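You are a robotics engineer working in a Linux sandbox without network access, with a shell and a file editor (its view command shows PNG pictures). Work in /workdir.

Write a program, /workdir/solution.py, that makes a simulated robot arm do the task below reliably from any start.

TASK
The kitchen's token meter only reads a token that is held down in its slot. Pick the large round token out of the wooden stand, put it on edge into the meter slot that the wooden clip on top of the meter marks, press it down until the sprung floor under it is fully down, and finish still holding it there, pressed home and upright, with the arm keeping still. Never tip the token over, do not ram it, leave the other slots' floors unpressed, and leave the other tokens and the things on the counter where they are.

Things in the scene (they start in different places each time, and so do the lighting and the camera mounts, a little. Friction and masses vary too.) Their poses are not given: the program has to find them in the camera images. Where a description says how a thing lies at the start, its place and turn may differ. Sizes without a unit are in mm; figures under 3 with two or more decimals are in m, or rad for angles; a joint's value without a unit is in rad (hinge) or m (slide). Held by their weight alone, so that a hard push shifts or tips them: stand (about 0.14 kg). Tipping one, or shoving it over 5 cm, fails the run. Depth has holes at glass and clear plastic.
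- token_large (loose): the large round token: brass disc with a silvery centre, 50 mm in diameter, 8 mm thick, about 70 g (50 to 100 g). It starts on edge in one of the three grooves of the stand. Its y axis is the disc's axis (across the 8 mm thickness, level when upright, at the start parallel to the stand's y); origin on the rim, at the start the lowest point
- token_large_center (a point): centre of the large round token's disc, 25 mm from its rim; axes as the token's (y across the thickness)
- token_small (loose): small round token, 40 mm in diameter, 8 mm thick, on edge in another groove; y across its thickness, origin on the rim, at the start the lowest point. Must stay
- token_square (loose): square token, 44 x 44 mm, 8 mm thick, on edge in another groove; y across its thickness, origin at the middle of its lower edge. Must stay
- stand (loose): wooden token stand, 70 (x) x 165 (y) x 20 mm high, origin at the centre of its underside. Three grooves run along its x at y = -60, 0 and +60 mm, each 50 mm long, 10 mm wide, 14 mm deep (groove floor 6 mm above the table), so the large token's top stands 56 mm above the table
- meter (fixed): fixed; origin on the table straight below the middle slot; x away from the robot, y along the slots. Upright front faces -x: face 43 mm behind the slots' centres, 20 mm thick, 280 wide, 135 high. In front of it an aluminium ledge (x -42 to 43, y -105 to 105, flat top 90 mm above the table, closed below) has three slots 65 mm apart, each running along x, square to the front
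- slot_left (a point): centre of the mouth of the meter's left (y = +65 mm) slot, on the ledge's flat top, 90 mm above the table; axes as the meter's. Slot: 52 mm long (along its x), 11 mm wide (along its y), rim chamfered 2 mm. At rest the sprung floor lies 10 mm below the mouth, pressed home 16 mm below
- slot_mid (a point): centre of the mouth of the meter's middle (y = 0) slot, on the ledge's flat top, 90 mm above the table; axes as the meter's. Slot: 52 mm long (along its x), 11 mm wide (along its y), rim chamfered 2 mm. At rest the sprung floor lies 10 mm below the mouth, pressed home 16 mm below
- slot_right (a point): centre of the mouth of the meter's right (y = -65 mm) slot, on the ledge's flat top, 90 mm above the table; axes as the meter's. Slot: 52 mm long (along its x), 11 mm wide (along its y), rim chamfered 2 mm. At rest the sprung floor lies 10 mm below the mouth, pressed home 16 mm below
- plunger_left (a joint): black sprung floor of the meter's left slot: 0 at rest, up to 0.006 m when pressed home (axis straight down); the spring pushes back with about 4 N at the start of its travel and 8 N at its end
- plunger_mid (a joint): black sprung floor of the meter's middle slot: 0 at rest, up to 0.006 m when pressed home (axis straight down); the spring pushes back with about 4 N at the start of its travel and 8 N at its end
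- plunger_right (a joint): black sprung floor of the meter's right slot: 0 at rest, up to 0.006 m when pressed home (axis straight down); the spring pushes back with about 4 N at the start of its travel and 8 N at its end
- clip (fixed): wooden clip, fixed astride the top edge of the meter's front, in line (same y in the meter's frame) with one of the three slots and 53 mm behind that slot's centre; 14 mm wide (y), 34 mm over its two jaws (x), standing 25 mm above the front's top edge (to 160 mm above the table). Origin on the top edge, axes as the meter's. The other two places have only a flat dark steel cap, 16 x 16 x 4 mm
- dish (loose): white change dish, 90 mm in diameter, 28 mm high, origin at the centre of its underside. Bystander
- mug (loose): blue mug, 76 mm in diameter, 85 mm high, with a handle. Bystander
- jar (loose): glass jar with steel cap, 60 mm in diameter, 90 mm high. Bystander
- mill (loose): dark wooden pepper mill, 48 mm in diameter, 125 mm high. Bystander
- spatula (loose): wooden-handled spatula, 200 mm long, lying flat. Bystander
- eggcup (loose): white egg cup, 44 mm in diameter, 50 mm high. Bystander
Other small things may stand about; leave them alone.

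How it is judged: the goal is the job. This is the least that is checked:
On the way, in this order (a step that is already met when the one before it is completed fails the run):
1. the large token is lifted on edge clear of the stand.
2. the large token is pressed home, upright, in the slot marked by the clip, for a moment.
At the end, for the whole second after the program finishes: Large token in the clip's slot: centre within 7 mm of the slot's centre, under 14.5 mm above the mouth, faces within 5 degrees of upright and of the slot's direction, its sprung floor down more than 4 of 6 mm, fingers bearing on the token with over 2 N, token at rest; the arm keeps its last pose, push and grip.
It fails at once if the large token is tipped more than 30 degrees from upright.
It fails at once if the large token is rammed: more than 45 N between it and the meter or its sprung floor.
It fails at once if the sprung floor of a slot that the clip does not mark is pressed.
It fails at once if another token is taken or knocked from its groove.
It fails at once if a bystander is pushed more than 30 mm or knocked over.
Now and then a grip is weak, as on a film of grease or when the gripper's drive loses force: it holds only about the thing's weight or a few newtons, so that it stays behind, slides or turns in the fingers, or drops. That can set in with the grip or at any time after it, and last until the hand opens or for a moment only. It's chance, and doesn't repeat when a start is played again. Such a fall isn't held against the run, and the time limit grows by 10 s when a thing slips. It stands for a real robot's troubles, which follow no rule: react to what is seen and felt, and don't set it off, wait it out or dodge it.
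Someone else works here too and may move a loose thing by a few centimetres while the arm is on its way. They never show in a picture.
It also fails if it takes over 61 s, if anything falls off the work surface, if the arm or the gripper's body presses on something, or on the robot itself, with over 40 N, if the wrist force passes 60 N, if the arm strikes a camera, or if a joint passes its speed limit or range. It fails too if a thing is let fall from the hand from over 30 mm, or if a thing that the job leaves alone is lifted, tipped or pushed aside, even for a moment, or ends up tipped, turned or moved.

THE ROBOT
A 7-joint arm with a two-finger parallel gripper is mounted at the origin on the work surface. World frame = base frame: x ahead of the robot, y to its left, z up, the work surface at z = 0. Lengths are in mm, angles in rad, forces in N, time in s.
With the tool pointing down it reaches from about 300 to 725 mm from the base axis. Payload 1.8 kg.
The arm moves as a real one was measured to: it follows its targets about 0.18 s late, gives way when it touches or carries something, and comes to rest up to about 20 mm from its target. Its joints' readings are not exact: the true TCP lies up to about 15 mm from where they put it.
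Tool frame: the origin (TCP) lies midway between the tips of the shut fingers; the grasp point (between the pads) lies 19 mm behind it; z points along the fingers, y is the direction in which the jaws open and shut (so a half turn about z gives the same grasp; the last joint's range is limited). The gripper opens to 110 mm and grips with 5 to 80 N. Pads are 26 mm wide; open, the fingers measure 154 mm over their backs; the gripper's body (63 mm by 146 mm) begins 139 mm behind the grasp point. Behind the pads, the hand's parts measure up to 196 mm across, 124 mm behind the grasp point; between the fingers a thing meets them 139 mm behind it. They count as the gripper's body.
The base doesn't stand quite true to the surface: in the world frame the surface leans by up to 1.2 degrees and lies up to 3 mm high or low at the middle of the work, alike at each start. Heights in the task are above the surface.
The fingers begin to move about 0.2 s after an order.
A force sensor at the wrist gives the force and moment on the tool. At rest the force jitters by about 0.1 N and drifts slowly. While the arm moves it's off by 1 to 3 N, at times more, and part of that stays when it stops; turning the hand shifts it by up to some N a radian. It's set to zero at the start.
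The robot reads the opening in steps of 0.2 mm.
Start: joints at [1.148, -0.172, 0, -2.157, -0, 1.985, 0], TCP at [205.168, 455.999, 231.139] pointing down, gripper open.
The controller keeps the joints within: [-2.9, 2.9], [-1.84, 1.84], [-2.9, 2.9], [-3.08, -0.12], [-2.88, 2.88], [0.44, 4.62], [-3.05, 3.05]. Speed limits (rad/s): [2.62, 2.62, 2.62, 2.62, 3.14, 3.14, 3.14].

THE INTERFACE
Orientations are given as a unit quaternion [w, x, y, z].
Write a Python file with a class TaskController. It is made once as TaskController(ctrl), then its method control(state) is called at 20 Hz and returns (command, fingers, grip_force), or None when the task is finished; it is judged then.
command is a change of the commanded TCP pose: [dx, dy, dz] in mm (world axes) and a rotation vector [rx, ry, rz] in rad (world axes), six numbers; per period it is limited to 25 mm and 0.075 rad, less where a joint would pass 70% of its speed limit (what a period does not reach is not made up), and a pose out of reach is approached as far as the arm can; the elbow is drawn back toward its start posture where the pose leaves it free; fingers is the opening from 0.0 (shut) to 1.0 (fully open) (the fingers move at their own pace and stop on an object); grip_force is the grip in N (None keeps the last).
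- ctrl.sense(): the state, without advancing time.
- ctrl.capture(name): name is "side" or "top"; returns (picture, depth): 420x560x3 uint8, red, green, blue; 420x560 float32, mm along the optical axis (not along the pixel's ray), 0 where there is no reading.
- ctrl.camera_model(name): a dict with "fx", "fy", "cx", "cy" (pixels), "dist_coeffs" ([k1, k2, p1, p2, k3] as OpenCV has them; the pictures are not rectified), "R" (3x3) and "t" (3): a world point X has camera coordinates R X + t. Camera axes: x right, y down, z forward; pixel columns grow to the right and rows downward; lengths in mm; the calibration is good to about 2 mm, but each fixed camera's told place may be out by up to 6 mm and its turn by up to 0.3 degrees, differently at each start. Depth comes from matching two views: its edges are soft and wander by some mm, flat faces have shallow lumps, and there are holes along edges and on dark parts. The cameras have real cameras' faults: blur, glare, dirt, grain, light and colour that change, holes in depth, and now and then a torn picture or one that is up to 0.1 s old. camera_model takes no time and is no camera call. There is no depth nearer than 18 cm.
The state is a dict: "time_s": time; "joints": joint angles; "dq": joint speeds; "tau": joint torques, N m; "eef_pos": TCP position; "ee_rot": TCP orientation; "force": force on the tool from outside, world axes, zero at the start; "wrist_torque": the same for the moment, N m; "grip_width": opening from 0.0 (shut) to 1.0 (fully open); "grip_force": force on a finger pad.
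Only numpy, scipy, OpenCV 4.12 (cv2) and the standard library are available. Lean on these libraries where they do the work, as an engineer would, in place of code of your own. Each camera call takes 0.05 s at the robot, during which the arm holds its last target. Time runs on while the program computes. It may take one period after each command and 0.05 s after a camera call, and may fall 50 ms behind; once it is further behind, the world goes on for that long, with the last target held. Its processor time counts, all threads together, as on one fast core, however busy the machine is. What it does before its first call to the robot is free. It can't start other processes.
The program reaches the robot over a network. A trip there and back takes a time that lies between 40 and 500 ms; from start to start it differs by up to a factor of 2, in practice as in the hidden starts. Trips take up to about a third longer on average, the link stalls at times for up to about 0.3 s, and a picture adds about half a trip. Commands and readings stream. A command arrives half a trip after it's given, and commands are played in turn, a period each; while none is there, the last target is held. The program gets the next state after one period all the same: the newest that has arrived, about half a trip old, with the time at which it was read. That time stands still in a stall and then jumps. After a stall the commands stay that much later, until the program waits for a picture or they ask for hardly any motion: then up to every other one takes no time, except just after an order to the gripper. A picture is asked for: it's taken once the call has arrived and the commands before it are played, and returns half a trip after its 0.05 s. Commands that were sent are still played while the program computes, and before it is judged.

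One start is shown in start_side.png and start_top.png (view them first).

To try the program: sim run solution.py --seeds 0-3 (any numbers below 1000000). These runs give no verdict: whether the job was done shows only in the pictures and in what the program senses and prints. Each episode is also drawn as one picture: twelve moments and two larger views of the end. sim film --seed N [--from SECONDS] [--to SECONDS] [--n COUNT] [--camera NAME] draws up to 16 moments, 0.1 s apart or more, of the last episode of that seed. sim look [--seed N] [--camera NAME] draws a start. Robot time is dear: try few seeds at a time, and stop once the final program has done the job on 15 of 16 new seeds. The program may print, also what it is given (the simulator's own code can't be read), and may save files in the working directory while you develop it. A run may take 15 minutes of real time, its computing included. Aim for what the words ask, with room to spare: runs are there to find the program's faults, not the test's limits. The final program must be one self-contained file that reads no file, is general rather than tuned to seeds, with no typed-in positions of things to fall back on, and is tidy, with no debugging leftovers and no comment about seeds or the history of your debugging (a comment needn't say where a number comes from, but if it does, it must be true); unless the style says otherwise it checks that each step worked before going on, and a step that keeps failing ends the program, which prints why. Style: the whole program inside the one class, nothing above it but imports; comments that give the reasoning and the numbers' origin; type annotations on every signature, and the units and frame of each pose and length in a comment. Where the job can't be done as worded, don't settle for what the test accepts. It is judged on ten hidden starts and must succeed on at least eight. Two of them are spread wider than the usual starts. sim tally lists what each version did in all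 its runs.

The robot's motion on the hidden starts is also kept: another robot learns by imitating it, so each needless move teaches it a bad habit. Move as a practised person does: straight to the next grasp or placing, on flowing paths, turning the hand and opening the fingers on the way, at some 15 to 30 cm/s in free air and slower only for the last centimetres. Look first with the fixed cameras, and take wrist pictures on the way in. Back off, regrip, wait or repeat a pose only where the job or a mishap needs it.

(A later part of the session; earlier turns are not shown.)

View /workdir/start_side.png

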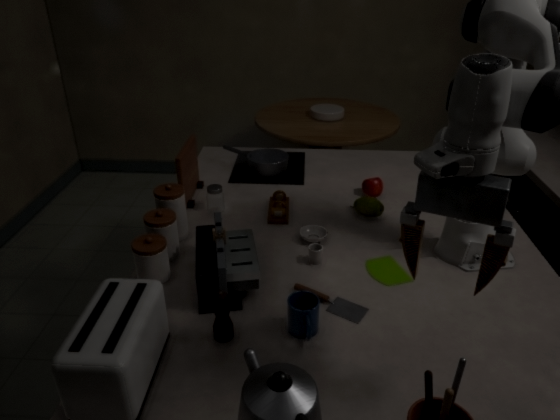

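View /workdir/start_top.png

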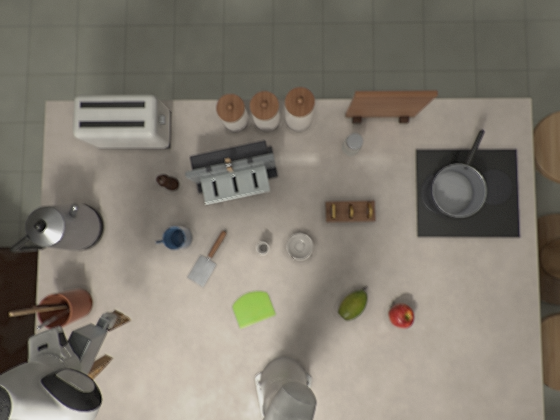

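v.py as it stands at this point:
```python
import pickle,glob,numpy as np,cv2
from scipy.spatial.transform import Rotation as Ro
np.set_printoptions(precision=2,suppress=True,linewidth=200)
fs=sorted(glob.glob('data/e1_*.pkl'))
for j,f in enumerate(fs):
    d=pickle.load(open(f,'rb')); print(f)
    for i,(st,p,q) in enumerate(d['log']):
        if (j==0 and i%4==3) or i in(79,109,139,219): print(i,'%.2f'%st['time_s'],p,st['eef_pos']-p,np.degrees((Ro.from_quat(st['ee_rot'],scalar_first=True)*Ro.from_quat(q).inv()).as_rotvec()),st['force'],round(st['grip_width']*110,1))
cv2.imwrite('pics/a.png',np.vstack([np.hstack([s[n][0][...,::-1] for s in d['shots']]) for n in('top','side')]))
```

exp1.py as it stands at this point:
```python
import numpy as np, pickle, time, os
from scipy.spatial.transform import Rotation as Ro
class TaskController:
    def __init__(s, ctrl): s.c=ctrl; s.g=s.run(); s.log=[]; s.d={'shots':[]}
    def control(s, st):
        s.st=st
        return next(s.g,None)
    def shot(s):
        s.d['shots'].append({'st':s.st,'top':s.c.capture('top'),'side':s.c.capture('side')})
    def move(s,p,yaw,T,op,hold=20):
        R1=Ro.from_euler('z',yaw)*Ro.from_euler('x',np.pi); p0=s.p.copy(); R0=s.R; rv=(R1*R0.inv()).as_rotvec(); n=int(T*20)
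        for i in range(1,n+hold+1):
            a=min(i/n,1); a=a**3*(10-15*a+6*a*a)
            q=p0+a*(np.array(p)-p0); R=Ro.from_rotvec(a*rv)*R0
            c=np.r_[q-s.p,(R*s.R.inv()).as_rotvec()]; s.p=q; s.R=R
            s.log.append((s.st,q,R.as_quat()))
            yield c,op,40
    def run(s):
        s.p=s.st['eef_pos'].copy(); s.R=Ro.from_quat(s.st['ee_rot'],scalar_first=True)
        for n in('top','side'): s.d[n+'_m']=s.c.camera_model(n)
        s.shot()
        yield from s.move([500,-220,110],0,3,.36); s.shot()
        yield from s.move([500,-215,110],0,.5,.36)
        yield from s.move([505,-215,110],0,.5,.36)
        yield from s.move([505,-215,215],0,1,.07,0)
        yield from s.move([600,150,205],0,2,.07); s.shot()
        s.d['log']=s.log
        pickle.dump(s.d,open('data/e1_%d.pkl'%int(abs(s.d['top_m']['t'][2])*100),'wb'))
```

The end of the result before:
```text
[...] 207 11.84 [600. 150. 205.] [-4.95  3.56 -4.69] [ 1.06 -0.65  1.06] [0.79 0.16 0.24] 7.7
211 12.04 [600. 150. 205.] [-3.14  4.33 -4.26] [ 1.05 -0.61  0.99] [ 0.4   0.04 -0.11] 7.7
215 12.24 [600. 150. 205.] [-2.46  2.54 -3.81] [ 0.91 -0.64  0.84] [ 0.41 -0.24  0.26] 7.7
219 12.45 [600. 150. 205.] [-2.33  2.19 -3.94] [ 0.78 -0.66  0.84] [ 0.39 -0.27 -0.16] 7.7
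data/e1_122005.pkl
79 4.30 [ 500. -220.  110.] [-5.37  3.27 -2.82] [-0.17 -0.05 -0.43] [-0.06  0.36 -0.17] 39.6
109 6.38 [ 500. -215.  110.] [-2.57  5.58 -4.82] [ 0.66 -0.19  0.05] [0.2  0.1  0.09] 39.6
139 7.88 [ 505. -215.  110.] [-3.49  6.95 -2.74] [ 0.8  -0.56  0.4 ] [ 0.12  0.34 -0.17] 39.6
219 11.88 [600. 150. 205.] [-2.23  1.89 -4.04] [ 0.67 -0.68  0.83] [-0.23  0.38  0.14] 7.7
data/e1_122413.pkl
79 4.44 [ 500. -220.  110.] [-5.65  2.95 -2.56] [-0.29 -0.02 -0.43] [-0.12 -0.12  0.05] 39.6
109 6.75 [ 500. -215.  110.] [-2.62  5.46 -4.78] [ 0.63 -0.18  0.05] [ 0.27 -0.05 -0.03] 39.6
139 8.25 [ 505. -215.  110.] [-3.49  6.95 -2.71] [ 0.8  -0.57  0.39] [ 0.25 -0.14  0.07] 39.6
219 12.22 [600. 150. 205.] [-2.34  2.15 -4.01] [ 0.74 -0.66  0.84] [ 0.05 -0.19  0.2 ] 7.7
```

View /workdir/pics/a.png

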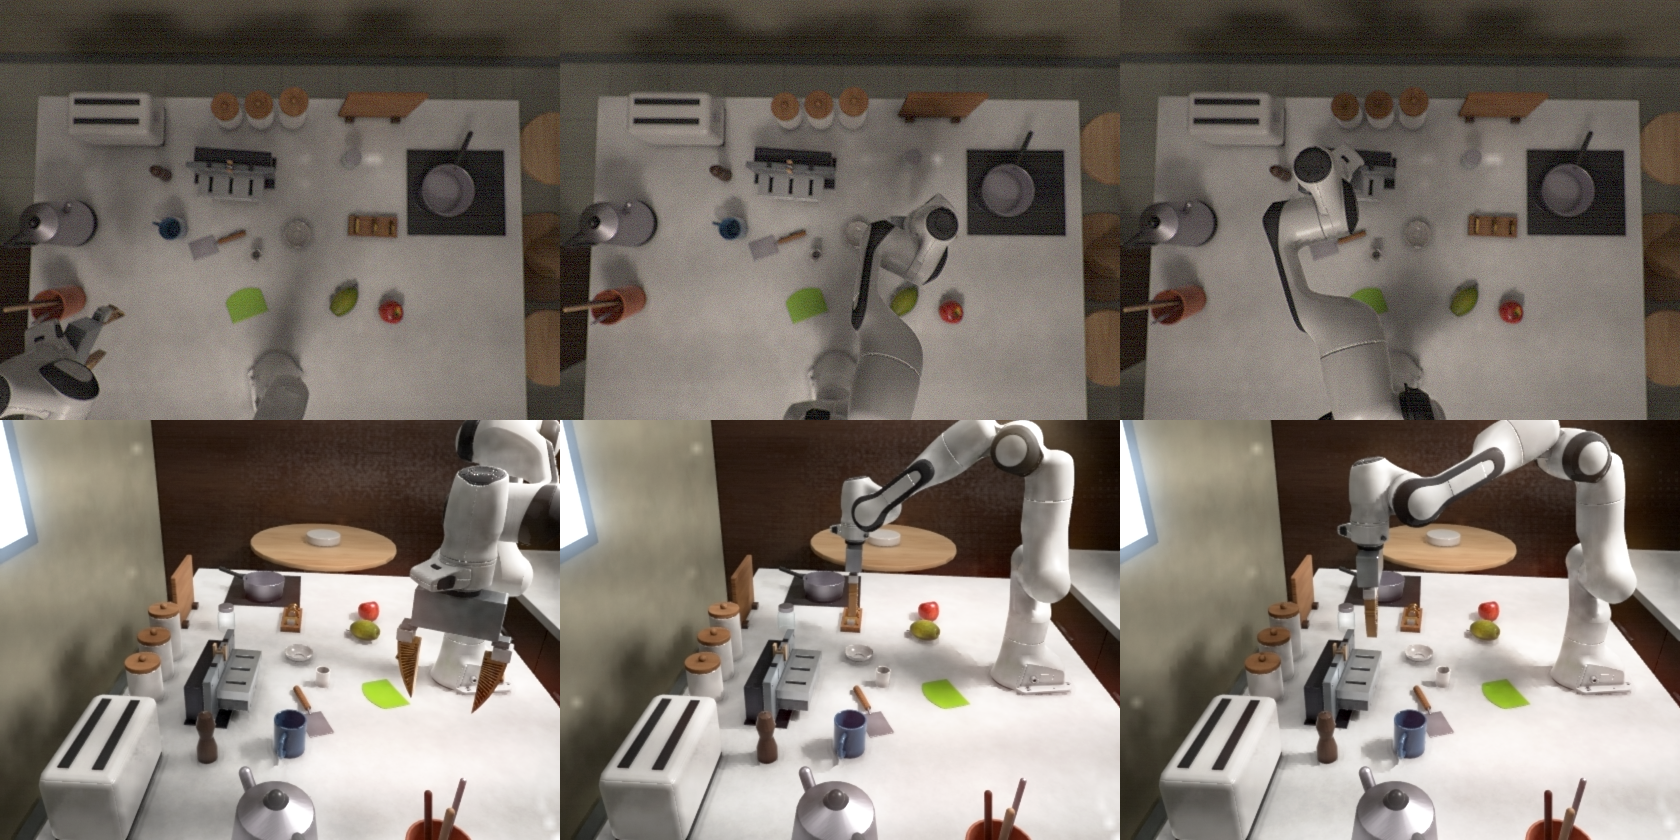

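```bash
cd /workdir; cat > u.py <<'E'
import pickle,glob,numpy as np,cv2
from scipy.spatial.transform import Rotation as Ro
np.set_printoptions(precision=2,suppress=True,linewidth=200)
DH=[(0,333,0),(0,0,-1),(0,316,1),(82.5,0,1),(-82.5,384,-1),(0,0,1),(88,0,1)]
def fk(q):
    T=np.eye(4);o=[]
    for (a,d,al),t in zip(DH,q):
        A=np.eye(4);A[:3,:3]=Ro.from_euler('XZ',[al*np.pi/2,t]).as_matrix();A[:3,3]=[a,0,0]+d*A[:3,2];T=T@A;o.append(T)
    return o
def proj(m,X):
    c=X@m['R'].T+m['t']; return c[...,:2]/c[...,2:]*m['fx']+[m['cx'],m['cy']]
def cloud(m,dp):
    v,u=np.mgrid[:420,:560]
    return (np.dstack([(u-m['cx'])/m['fx']*dp,(v-m['cy'])/m['fy']*dp,dp])-m['t'])@m['R']
def rot(st): return Ro.from_quat(st['ee_rot'],scalar_first=True).as_matrix()
E
cat > v.py <<'E'
from u import *
rows=[]
for j,f in enumerate(sorted(glob.glob('data/e1_*.pkl'))):
    d=pickle.load(open(f,'rb'))
    if j==0:
      for i,(st,p,q) in enumerate(d['log']):
        T=fk(st['joints'])[-1]
        if i%10==0: print(i,st['joints']*1000,T[:3,:3].T@(st['eef_pos']-T[:3,3]),Ro.from_matrix(T[:3,:3].T@rot(st)).as_rotvec())
    row=[]
    for k,n in((0,'top'),(0,'side'),(1,'side'),(2,'side')):
        s=d['shots'][k];m=d[n+'_m'];st=s['st'];R=rot(st);w=st['grip_width']*55
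        c=proj(m,st['eef_pos']+R@[0,0,-100]).astype(int);r=(80 if n=='side' and k==0 else 48);z=240/r
        a=cv2.getRectSubPix(s[n][0],(2*r,2*r),(c[0]-.5,c[1]-.5))[...,::-1];a=np.clip(a*230./np.percentile(a,90),0,255).astype('u1');a=cv2.resize(a,(480,480),interpolation=2)
        for P in([0,w,0],[0,-w,0],*[[x,y,-158] for x in(-31.5,31.5) for y in(-73,73)]):
            cv2.circle(a,tuple(((proj(m,st['eef_pos']+R@P)-c+r+.5)*z).astype(int).tolist()),2,(0,255,0),-1)
        row.append(a)
    rows.append(np.hstack(row))
cv2.imwrite('pics/a.png',np.vstack(rows))
E
python3 v.py
```

View /workdir/pics/a.png

View /workdir/pics/film_7_4.png

```text
0 [ 1148.01  -169.41    -0.03 -2157.47     0.01  1985.27    -0.02] [  0.   -0.  348.3] [ 0.  0. -0.]
10 [ 1148.    -169.39    -0.11 -2157.57    -0.    1985.27     0.  ] [ -0.   -0.  348.3] [0. 0. 0.]
20 [ 1120.17  -201.63   -32.71 -2216.62    -0.    1989.99     0.01] [  0.   -0.  348.3] [ 0. -0.  0.]
30 [  932.11  -425.35  -162.26 -2480.34   -76.55  2027.83    -1.34] [ -0.   -0.  348.3] [ 0.  0. -0.]
40 [  647.34  -526.48  -343.72 -2620.37  -194.28  2094.67   -87.39] [  0.   -0.  348.3] [ 0.  0. -0.]
50 [  384.48  -342.53  -562.32 -2529.36  -204.11  2239.7   -258.24] [  0.   -0.  348.3] [ 0.  0. -0.]
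60 [  237.57   -18.25  -613.81 -2291.77    -4.69  2278.99  -410.67] [  0.   -0.  348.3] [0. 0. 0.]
70 [  108.88    81.93  -525.67 -2205.71    41.91  2278.99  -434.36] [  0.   -0.  348.3] [0. 0. 0.]
80 [   23.64    81.95  -439.55 -2203.25    41.91  2279.01  -434.36] [  0.   -0.  348.3] [0. 0. 0.]
90 [  -58.78    81.94  -355.46 -2201.55    41.91  2279.01  -434.37] [  0.   -0.  348.3] [ 0.  0. -0.]
100 [ -109.51    81.93  -296.98 -2201.55    41.92  2279.01  -434.37] [  0.   -0.  348.3] [0. 0. 0.]
110 [ -153.      81.93  -254.02 -2201.54    41.91  2279.01  -434.37] [  0.   -0.  348.3] [0. 0. 0.]
120 [ -194.3     81.94  -212.15 -2201.29    41.89  2279.01  -434.37] [  0.   -0.  348.3] [ 0.  0. -0.]
130 [ -223.59    81.92  -179.35 -2194.82    41.19  2279.    -434.37] [  0.   -0.  348.3] [0. 0. 0.]
140 [ -249.65    81.94  -153.57 -2194.8     38.51  2279.    -434.37] [  0.   -0.  348.3] [0. 0. 0.]
150 [ -272.43    81.93  -130.65 -2194.11    35.98  2279.01  -434.37] [  0.   -0.  348.3] [0. 0. 0.]
160 [ -290.      36.53  -113.02 -2107.44    26.12  2146.64  -433.37] [  0.   -0.  348.3] [0. 0. 0.]
170 [ -304.69   -20.58   -98.39 -2042.41    20.96  2035.42  -429.26] [  0.   -0.  348.3] [ 0.  0. -0.]
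180 [ -301.08   -20.56   -44.02 -2042.41    20.86  2032.31  -367.09] [  0.   -0.  348.3] [0. 0. 0.]
190 [ -153.84   -14.38   101.3  -2038.73    20.66  2032.19   -77.14] [  0.   -0.  348.3] [ 0.  0. -0.]
200 [    7.6    111.24   189.54 -1900.11    -9.64  2028.22   181.65] [ -0.   -0.  348.3] [ 0. -0.  0.]
210 [   69.45   187.18   189.92 -1806.28   -21.54  2004.86   246.71] [ -0.   -0.  348.3] [ 0. -0.  0.]
```

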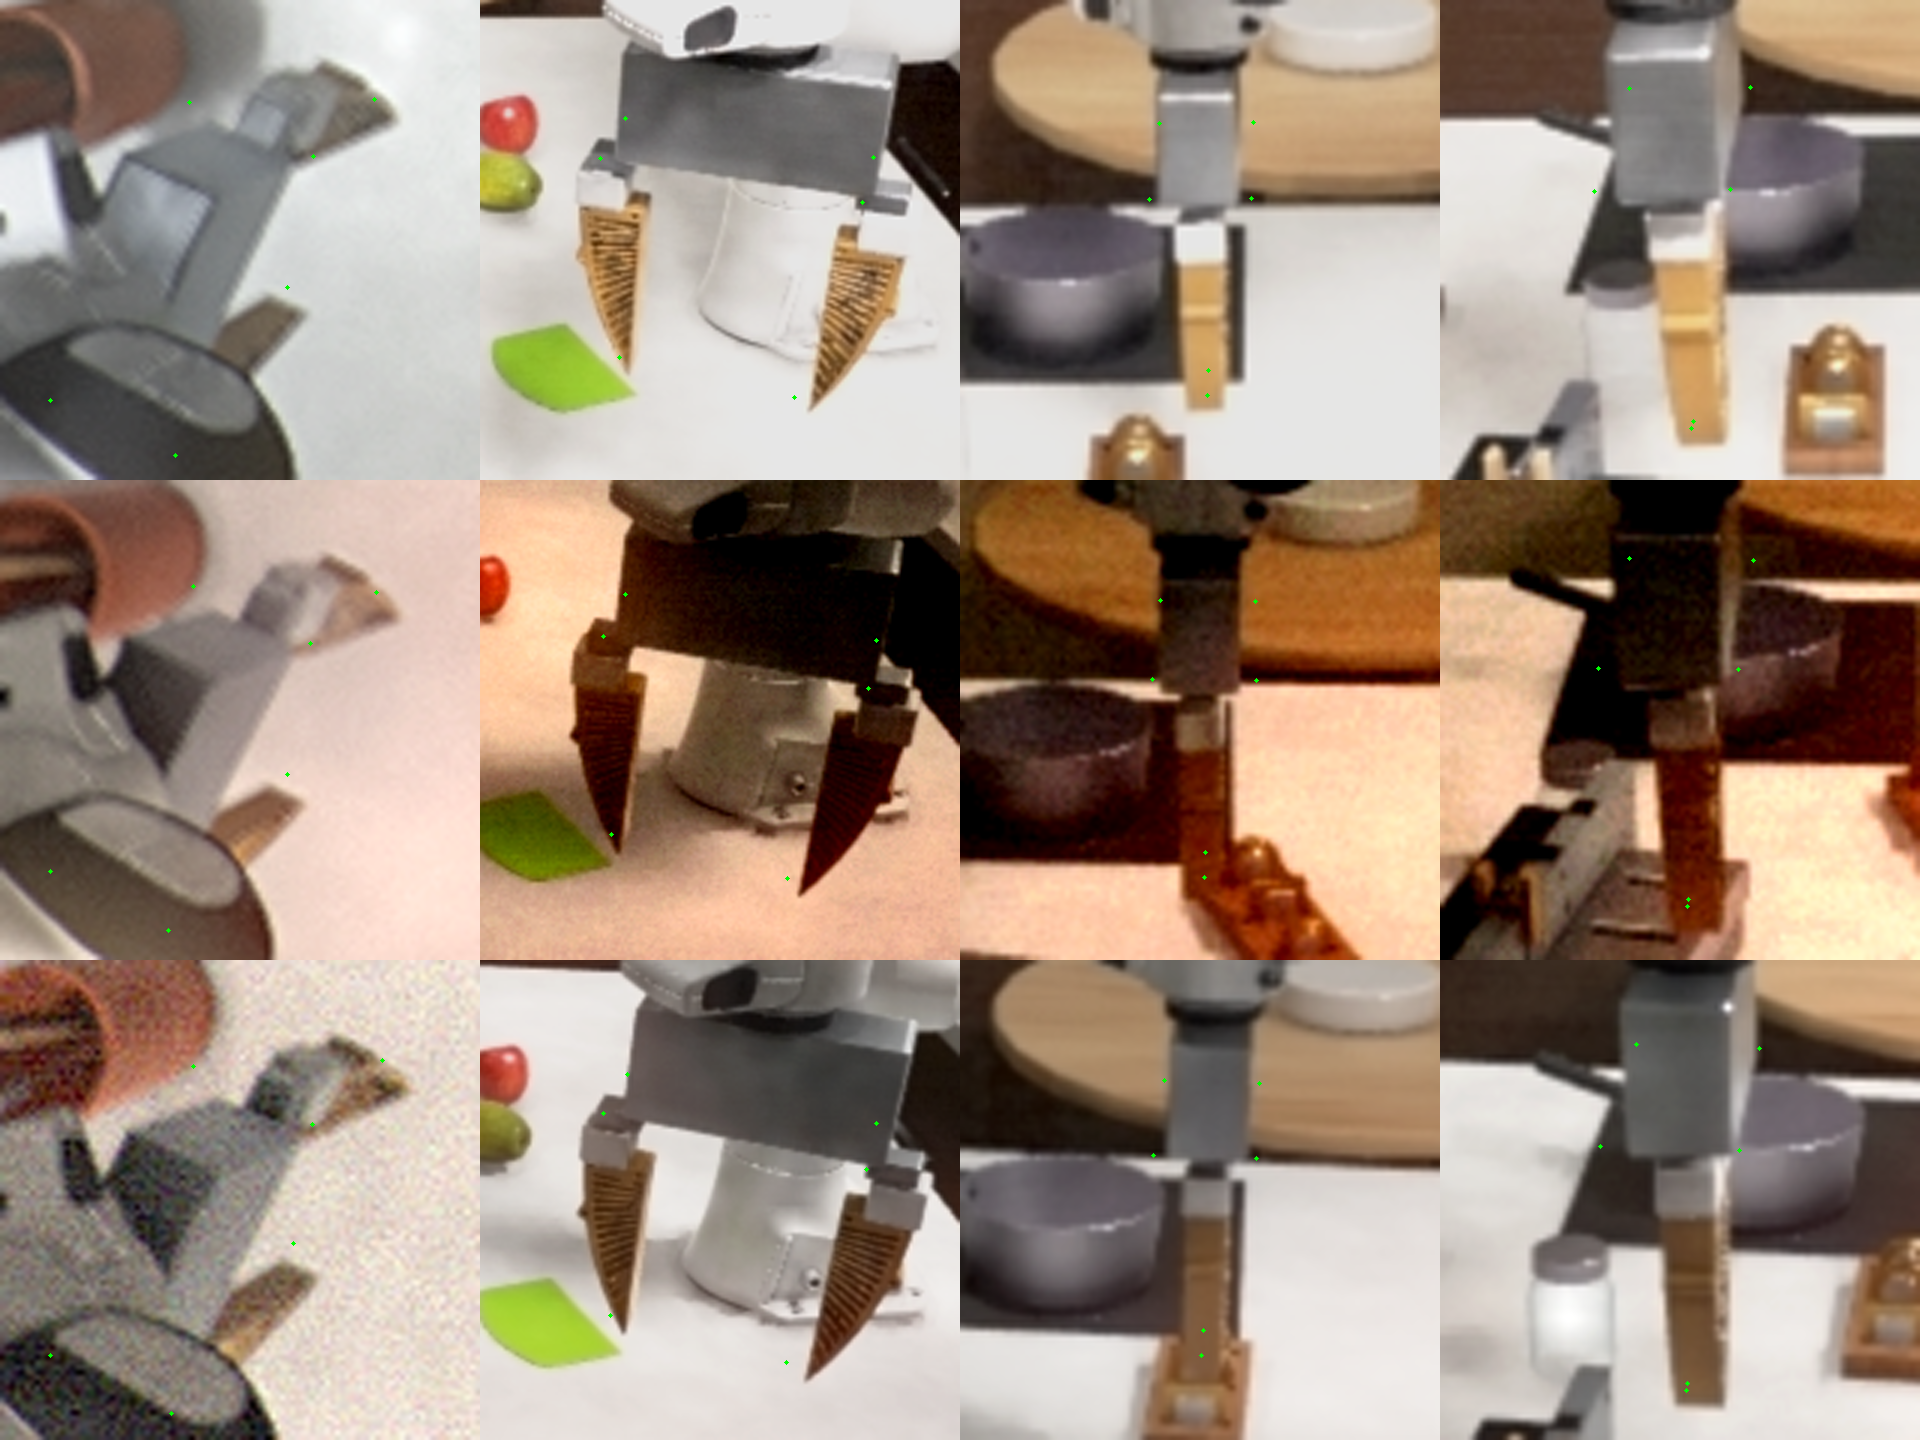

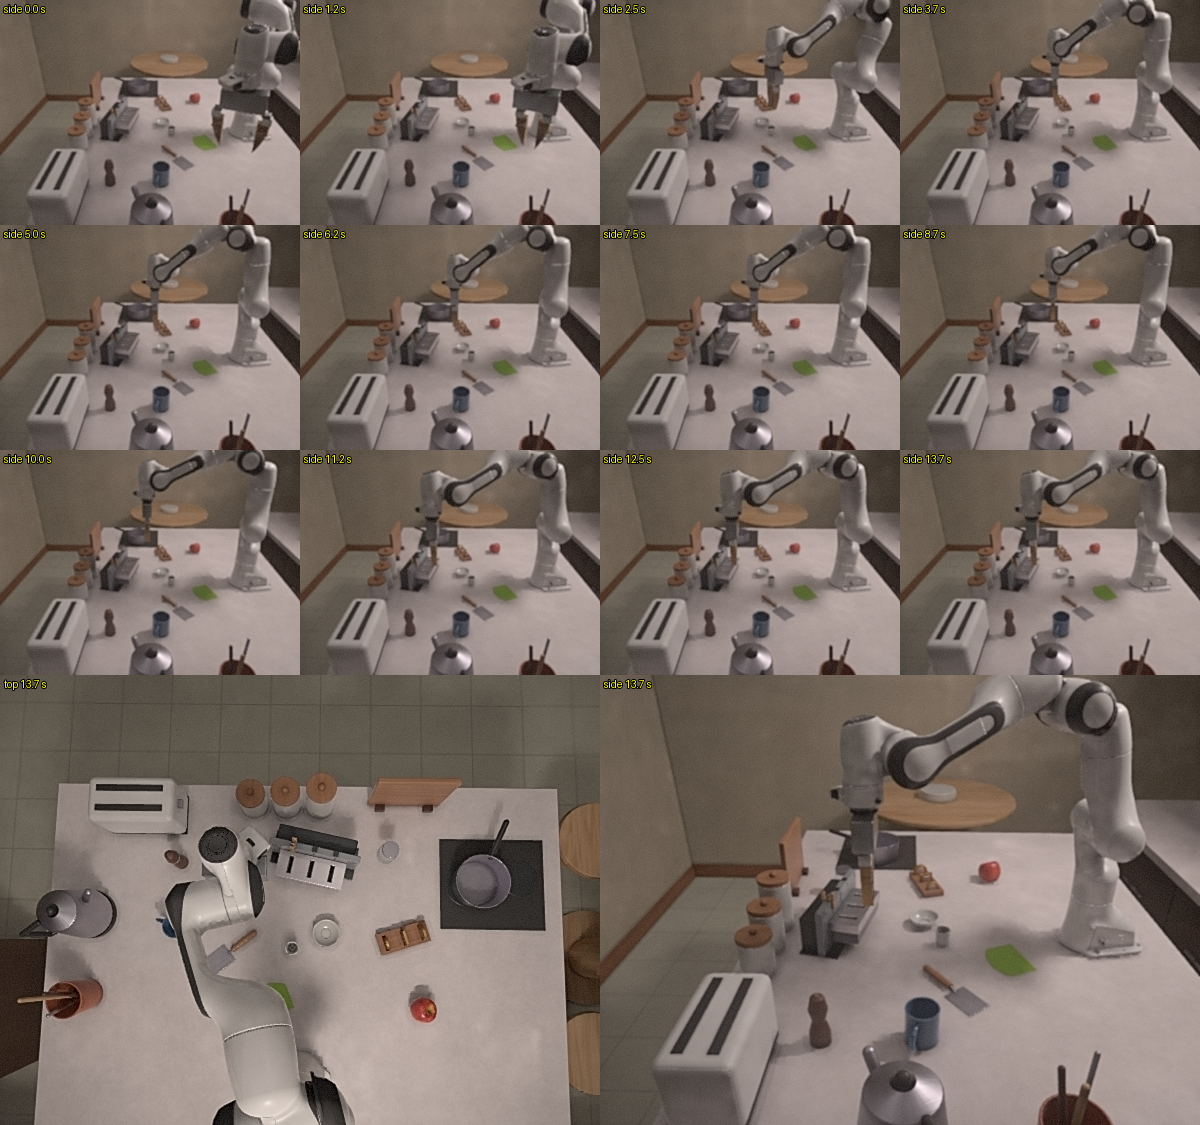

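```bash
cd /workdir; python3 - <<'E'
s=open('exp1.py').read()
s=s.replace("def move(s,p,yaw,T,op,hold=20):","def move(s,p,yaw,T,op,hold=14,tilt=0,roll=0):").replace("Ro.from_euler('z',yaw)*Ro.from_euler('x',np.pi)","Ro.from_euler('ZYX',[yaw,tilt,np.pi+roll])")
a=s.index("        yield from s.move([500,-220");b=s.index("        s.d['log']")
s=s[:a]+'''        for p,y,T,op,t,r in [([450,450,260],1.57,2,1,0,0),([450,450,260],0,1.6,.3,0,0),([400,250,230],-.7,1.5,1,0,0),([600,150,240],0,2,1,-.7,0),([600,100,230],.3,1.5,.07,0,0),([400,50,170],1.3,1.8,1,0,0),([400,-50,180],0,1.6,.4,0,.5),([500,-230,150],-.4,1.6,.36,0,0),([550,-250,160],0,1.6,1,-.7,0),([420,-380,190],.7,1.6,1,0,0)]:
            yield from s.move(p,y,T,op,tilt=t,roll=r); s.shot()
'''+s[b:].replace('e1_','e2_')
s=s.replace("s.d['shots'].append({'st':s.st,'top':s.c.capture('top'),'side':s.c.capture('side')})","s.d['shots'].append({'top':s.c.capture('top'),'st_top':s.c.sense(),'side':s.c.capture('side'),'st':s.c.sense()})")
open('exp2.py','w').write(s)
E
sim run exp2.py --seeds 7-9
cat > v.py <<'E'
from u import *
for j,f in enumerate(sorted(glob.glob('data/e2_*.pkl'))):
    d=pickle.load(open(f,'rb')); print(f,d['shots'][0]['side'][0].mean())
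d=max((pickle.load(open(f,'rb')) for f in glob.glob('data/e2_*')),key=lambda d:d['shots'][0]['side'][0].mean())
out=[]
for k,ax,off in((1,1,13),(2,0,-50)):
    s=d['shots'][k];st=s['st'];m=d['side_m']
    z,y=np.mgrid[-280:30:.25,-125:125:.25]
    P=np.dstack([y*0+off,y,z]) if ax else np.dstack([y,y*0+off,z])
    uv=proj(m,P@rot(st).T+st['eef_pos']).astype('f4')
    a=cv2.remap(s['side'][0],uv,None,2)[...,::-1].copy()
    for t in range(-280,30,20): cv2.line(a,(0,(t+280)*4),(25,(t+280)*4),(0,255,0));cv2.putText(a,str(t),(25,(t+280)*4),0,.5,(0,160,0))
    for t in range(-120,125,20): cv2.line(a,((t+125)*4,1210),((t+125)*4,1240),(0,255,0));cv2.putText(a,str(t),((t+125)*4,1205),0,.5,(0,160,0))
    out.append(a)
cv2.imwrite('pics/a.png',np.hstack(out))
out=[]
for k in(3,4,5,6,7,8,9,10):
    s=d['shots'][k];st=s['st'];c=proj(d['top_m'],st['eef_pos']+rot(st)@[0,0,-250])
    out.append(cv2.resize(cv2.getRectSubPix(s['top'][0],(120,120),tuple(c.round()-.5))[...,::-1],(480,480),interpolation=2))
cv2.imwrite('pics/b.png',np.vstack([np.hstack(out[:4]),np.hstack(out[4:])]))
E
python3 v.py
```

View /workdir/pics/a.png

View /workdir/pics/b.png

```text
seed 7: ran (30.84 s, 0.07 s of it while the program computed)
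  peaks (forces smoothed over 0.04 s; joint_speed as a share of its limit): {'wrist_N': 1.19, 'joint_speed': 0.7}
seed 8: ran (31.38 s)
  peaks (forces smoothed over 0.04 s; joint_speed as a share of its limit): {'wrist_N': 1.19, 'joint_speed': 0.7}
seed 9: ran (30.64 s)
  peaks (forces smoothed over 0.04 s; joint_speed as a share of its limit): {'wrist_N': 1.12, 'joint_speed': 0.7}
seed 7 drawn, picture: /workdir/pics/film_10_7.png
seed 8 drawn, picture: /workdir/pics/film_10_8.png
seed 9 drawn, picture: /workdir/pics/film_10_9.png
3 run
data/e2_120166.pkl 172.37000850340135
data/e2_122286.pkl 107.6902522675737
data/e2_122729.pkl 130.69072987528344
```

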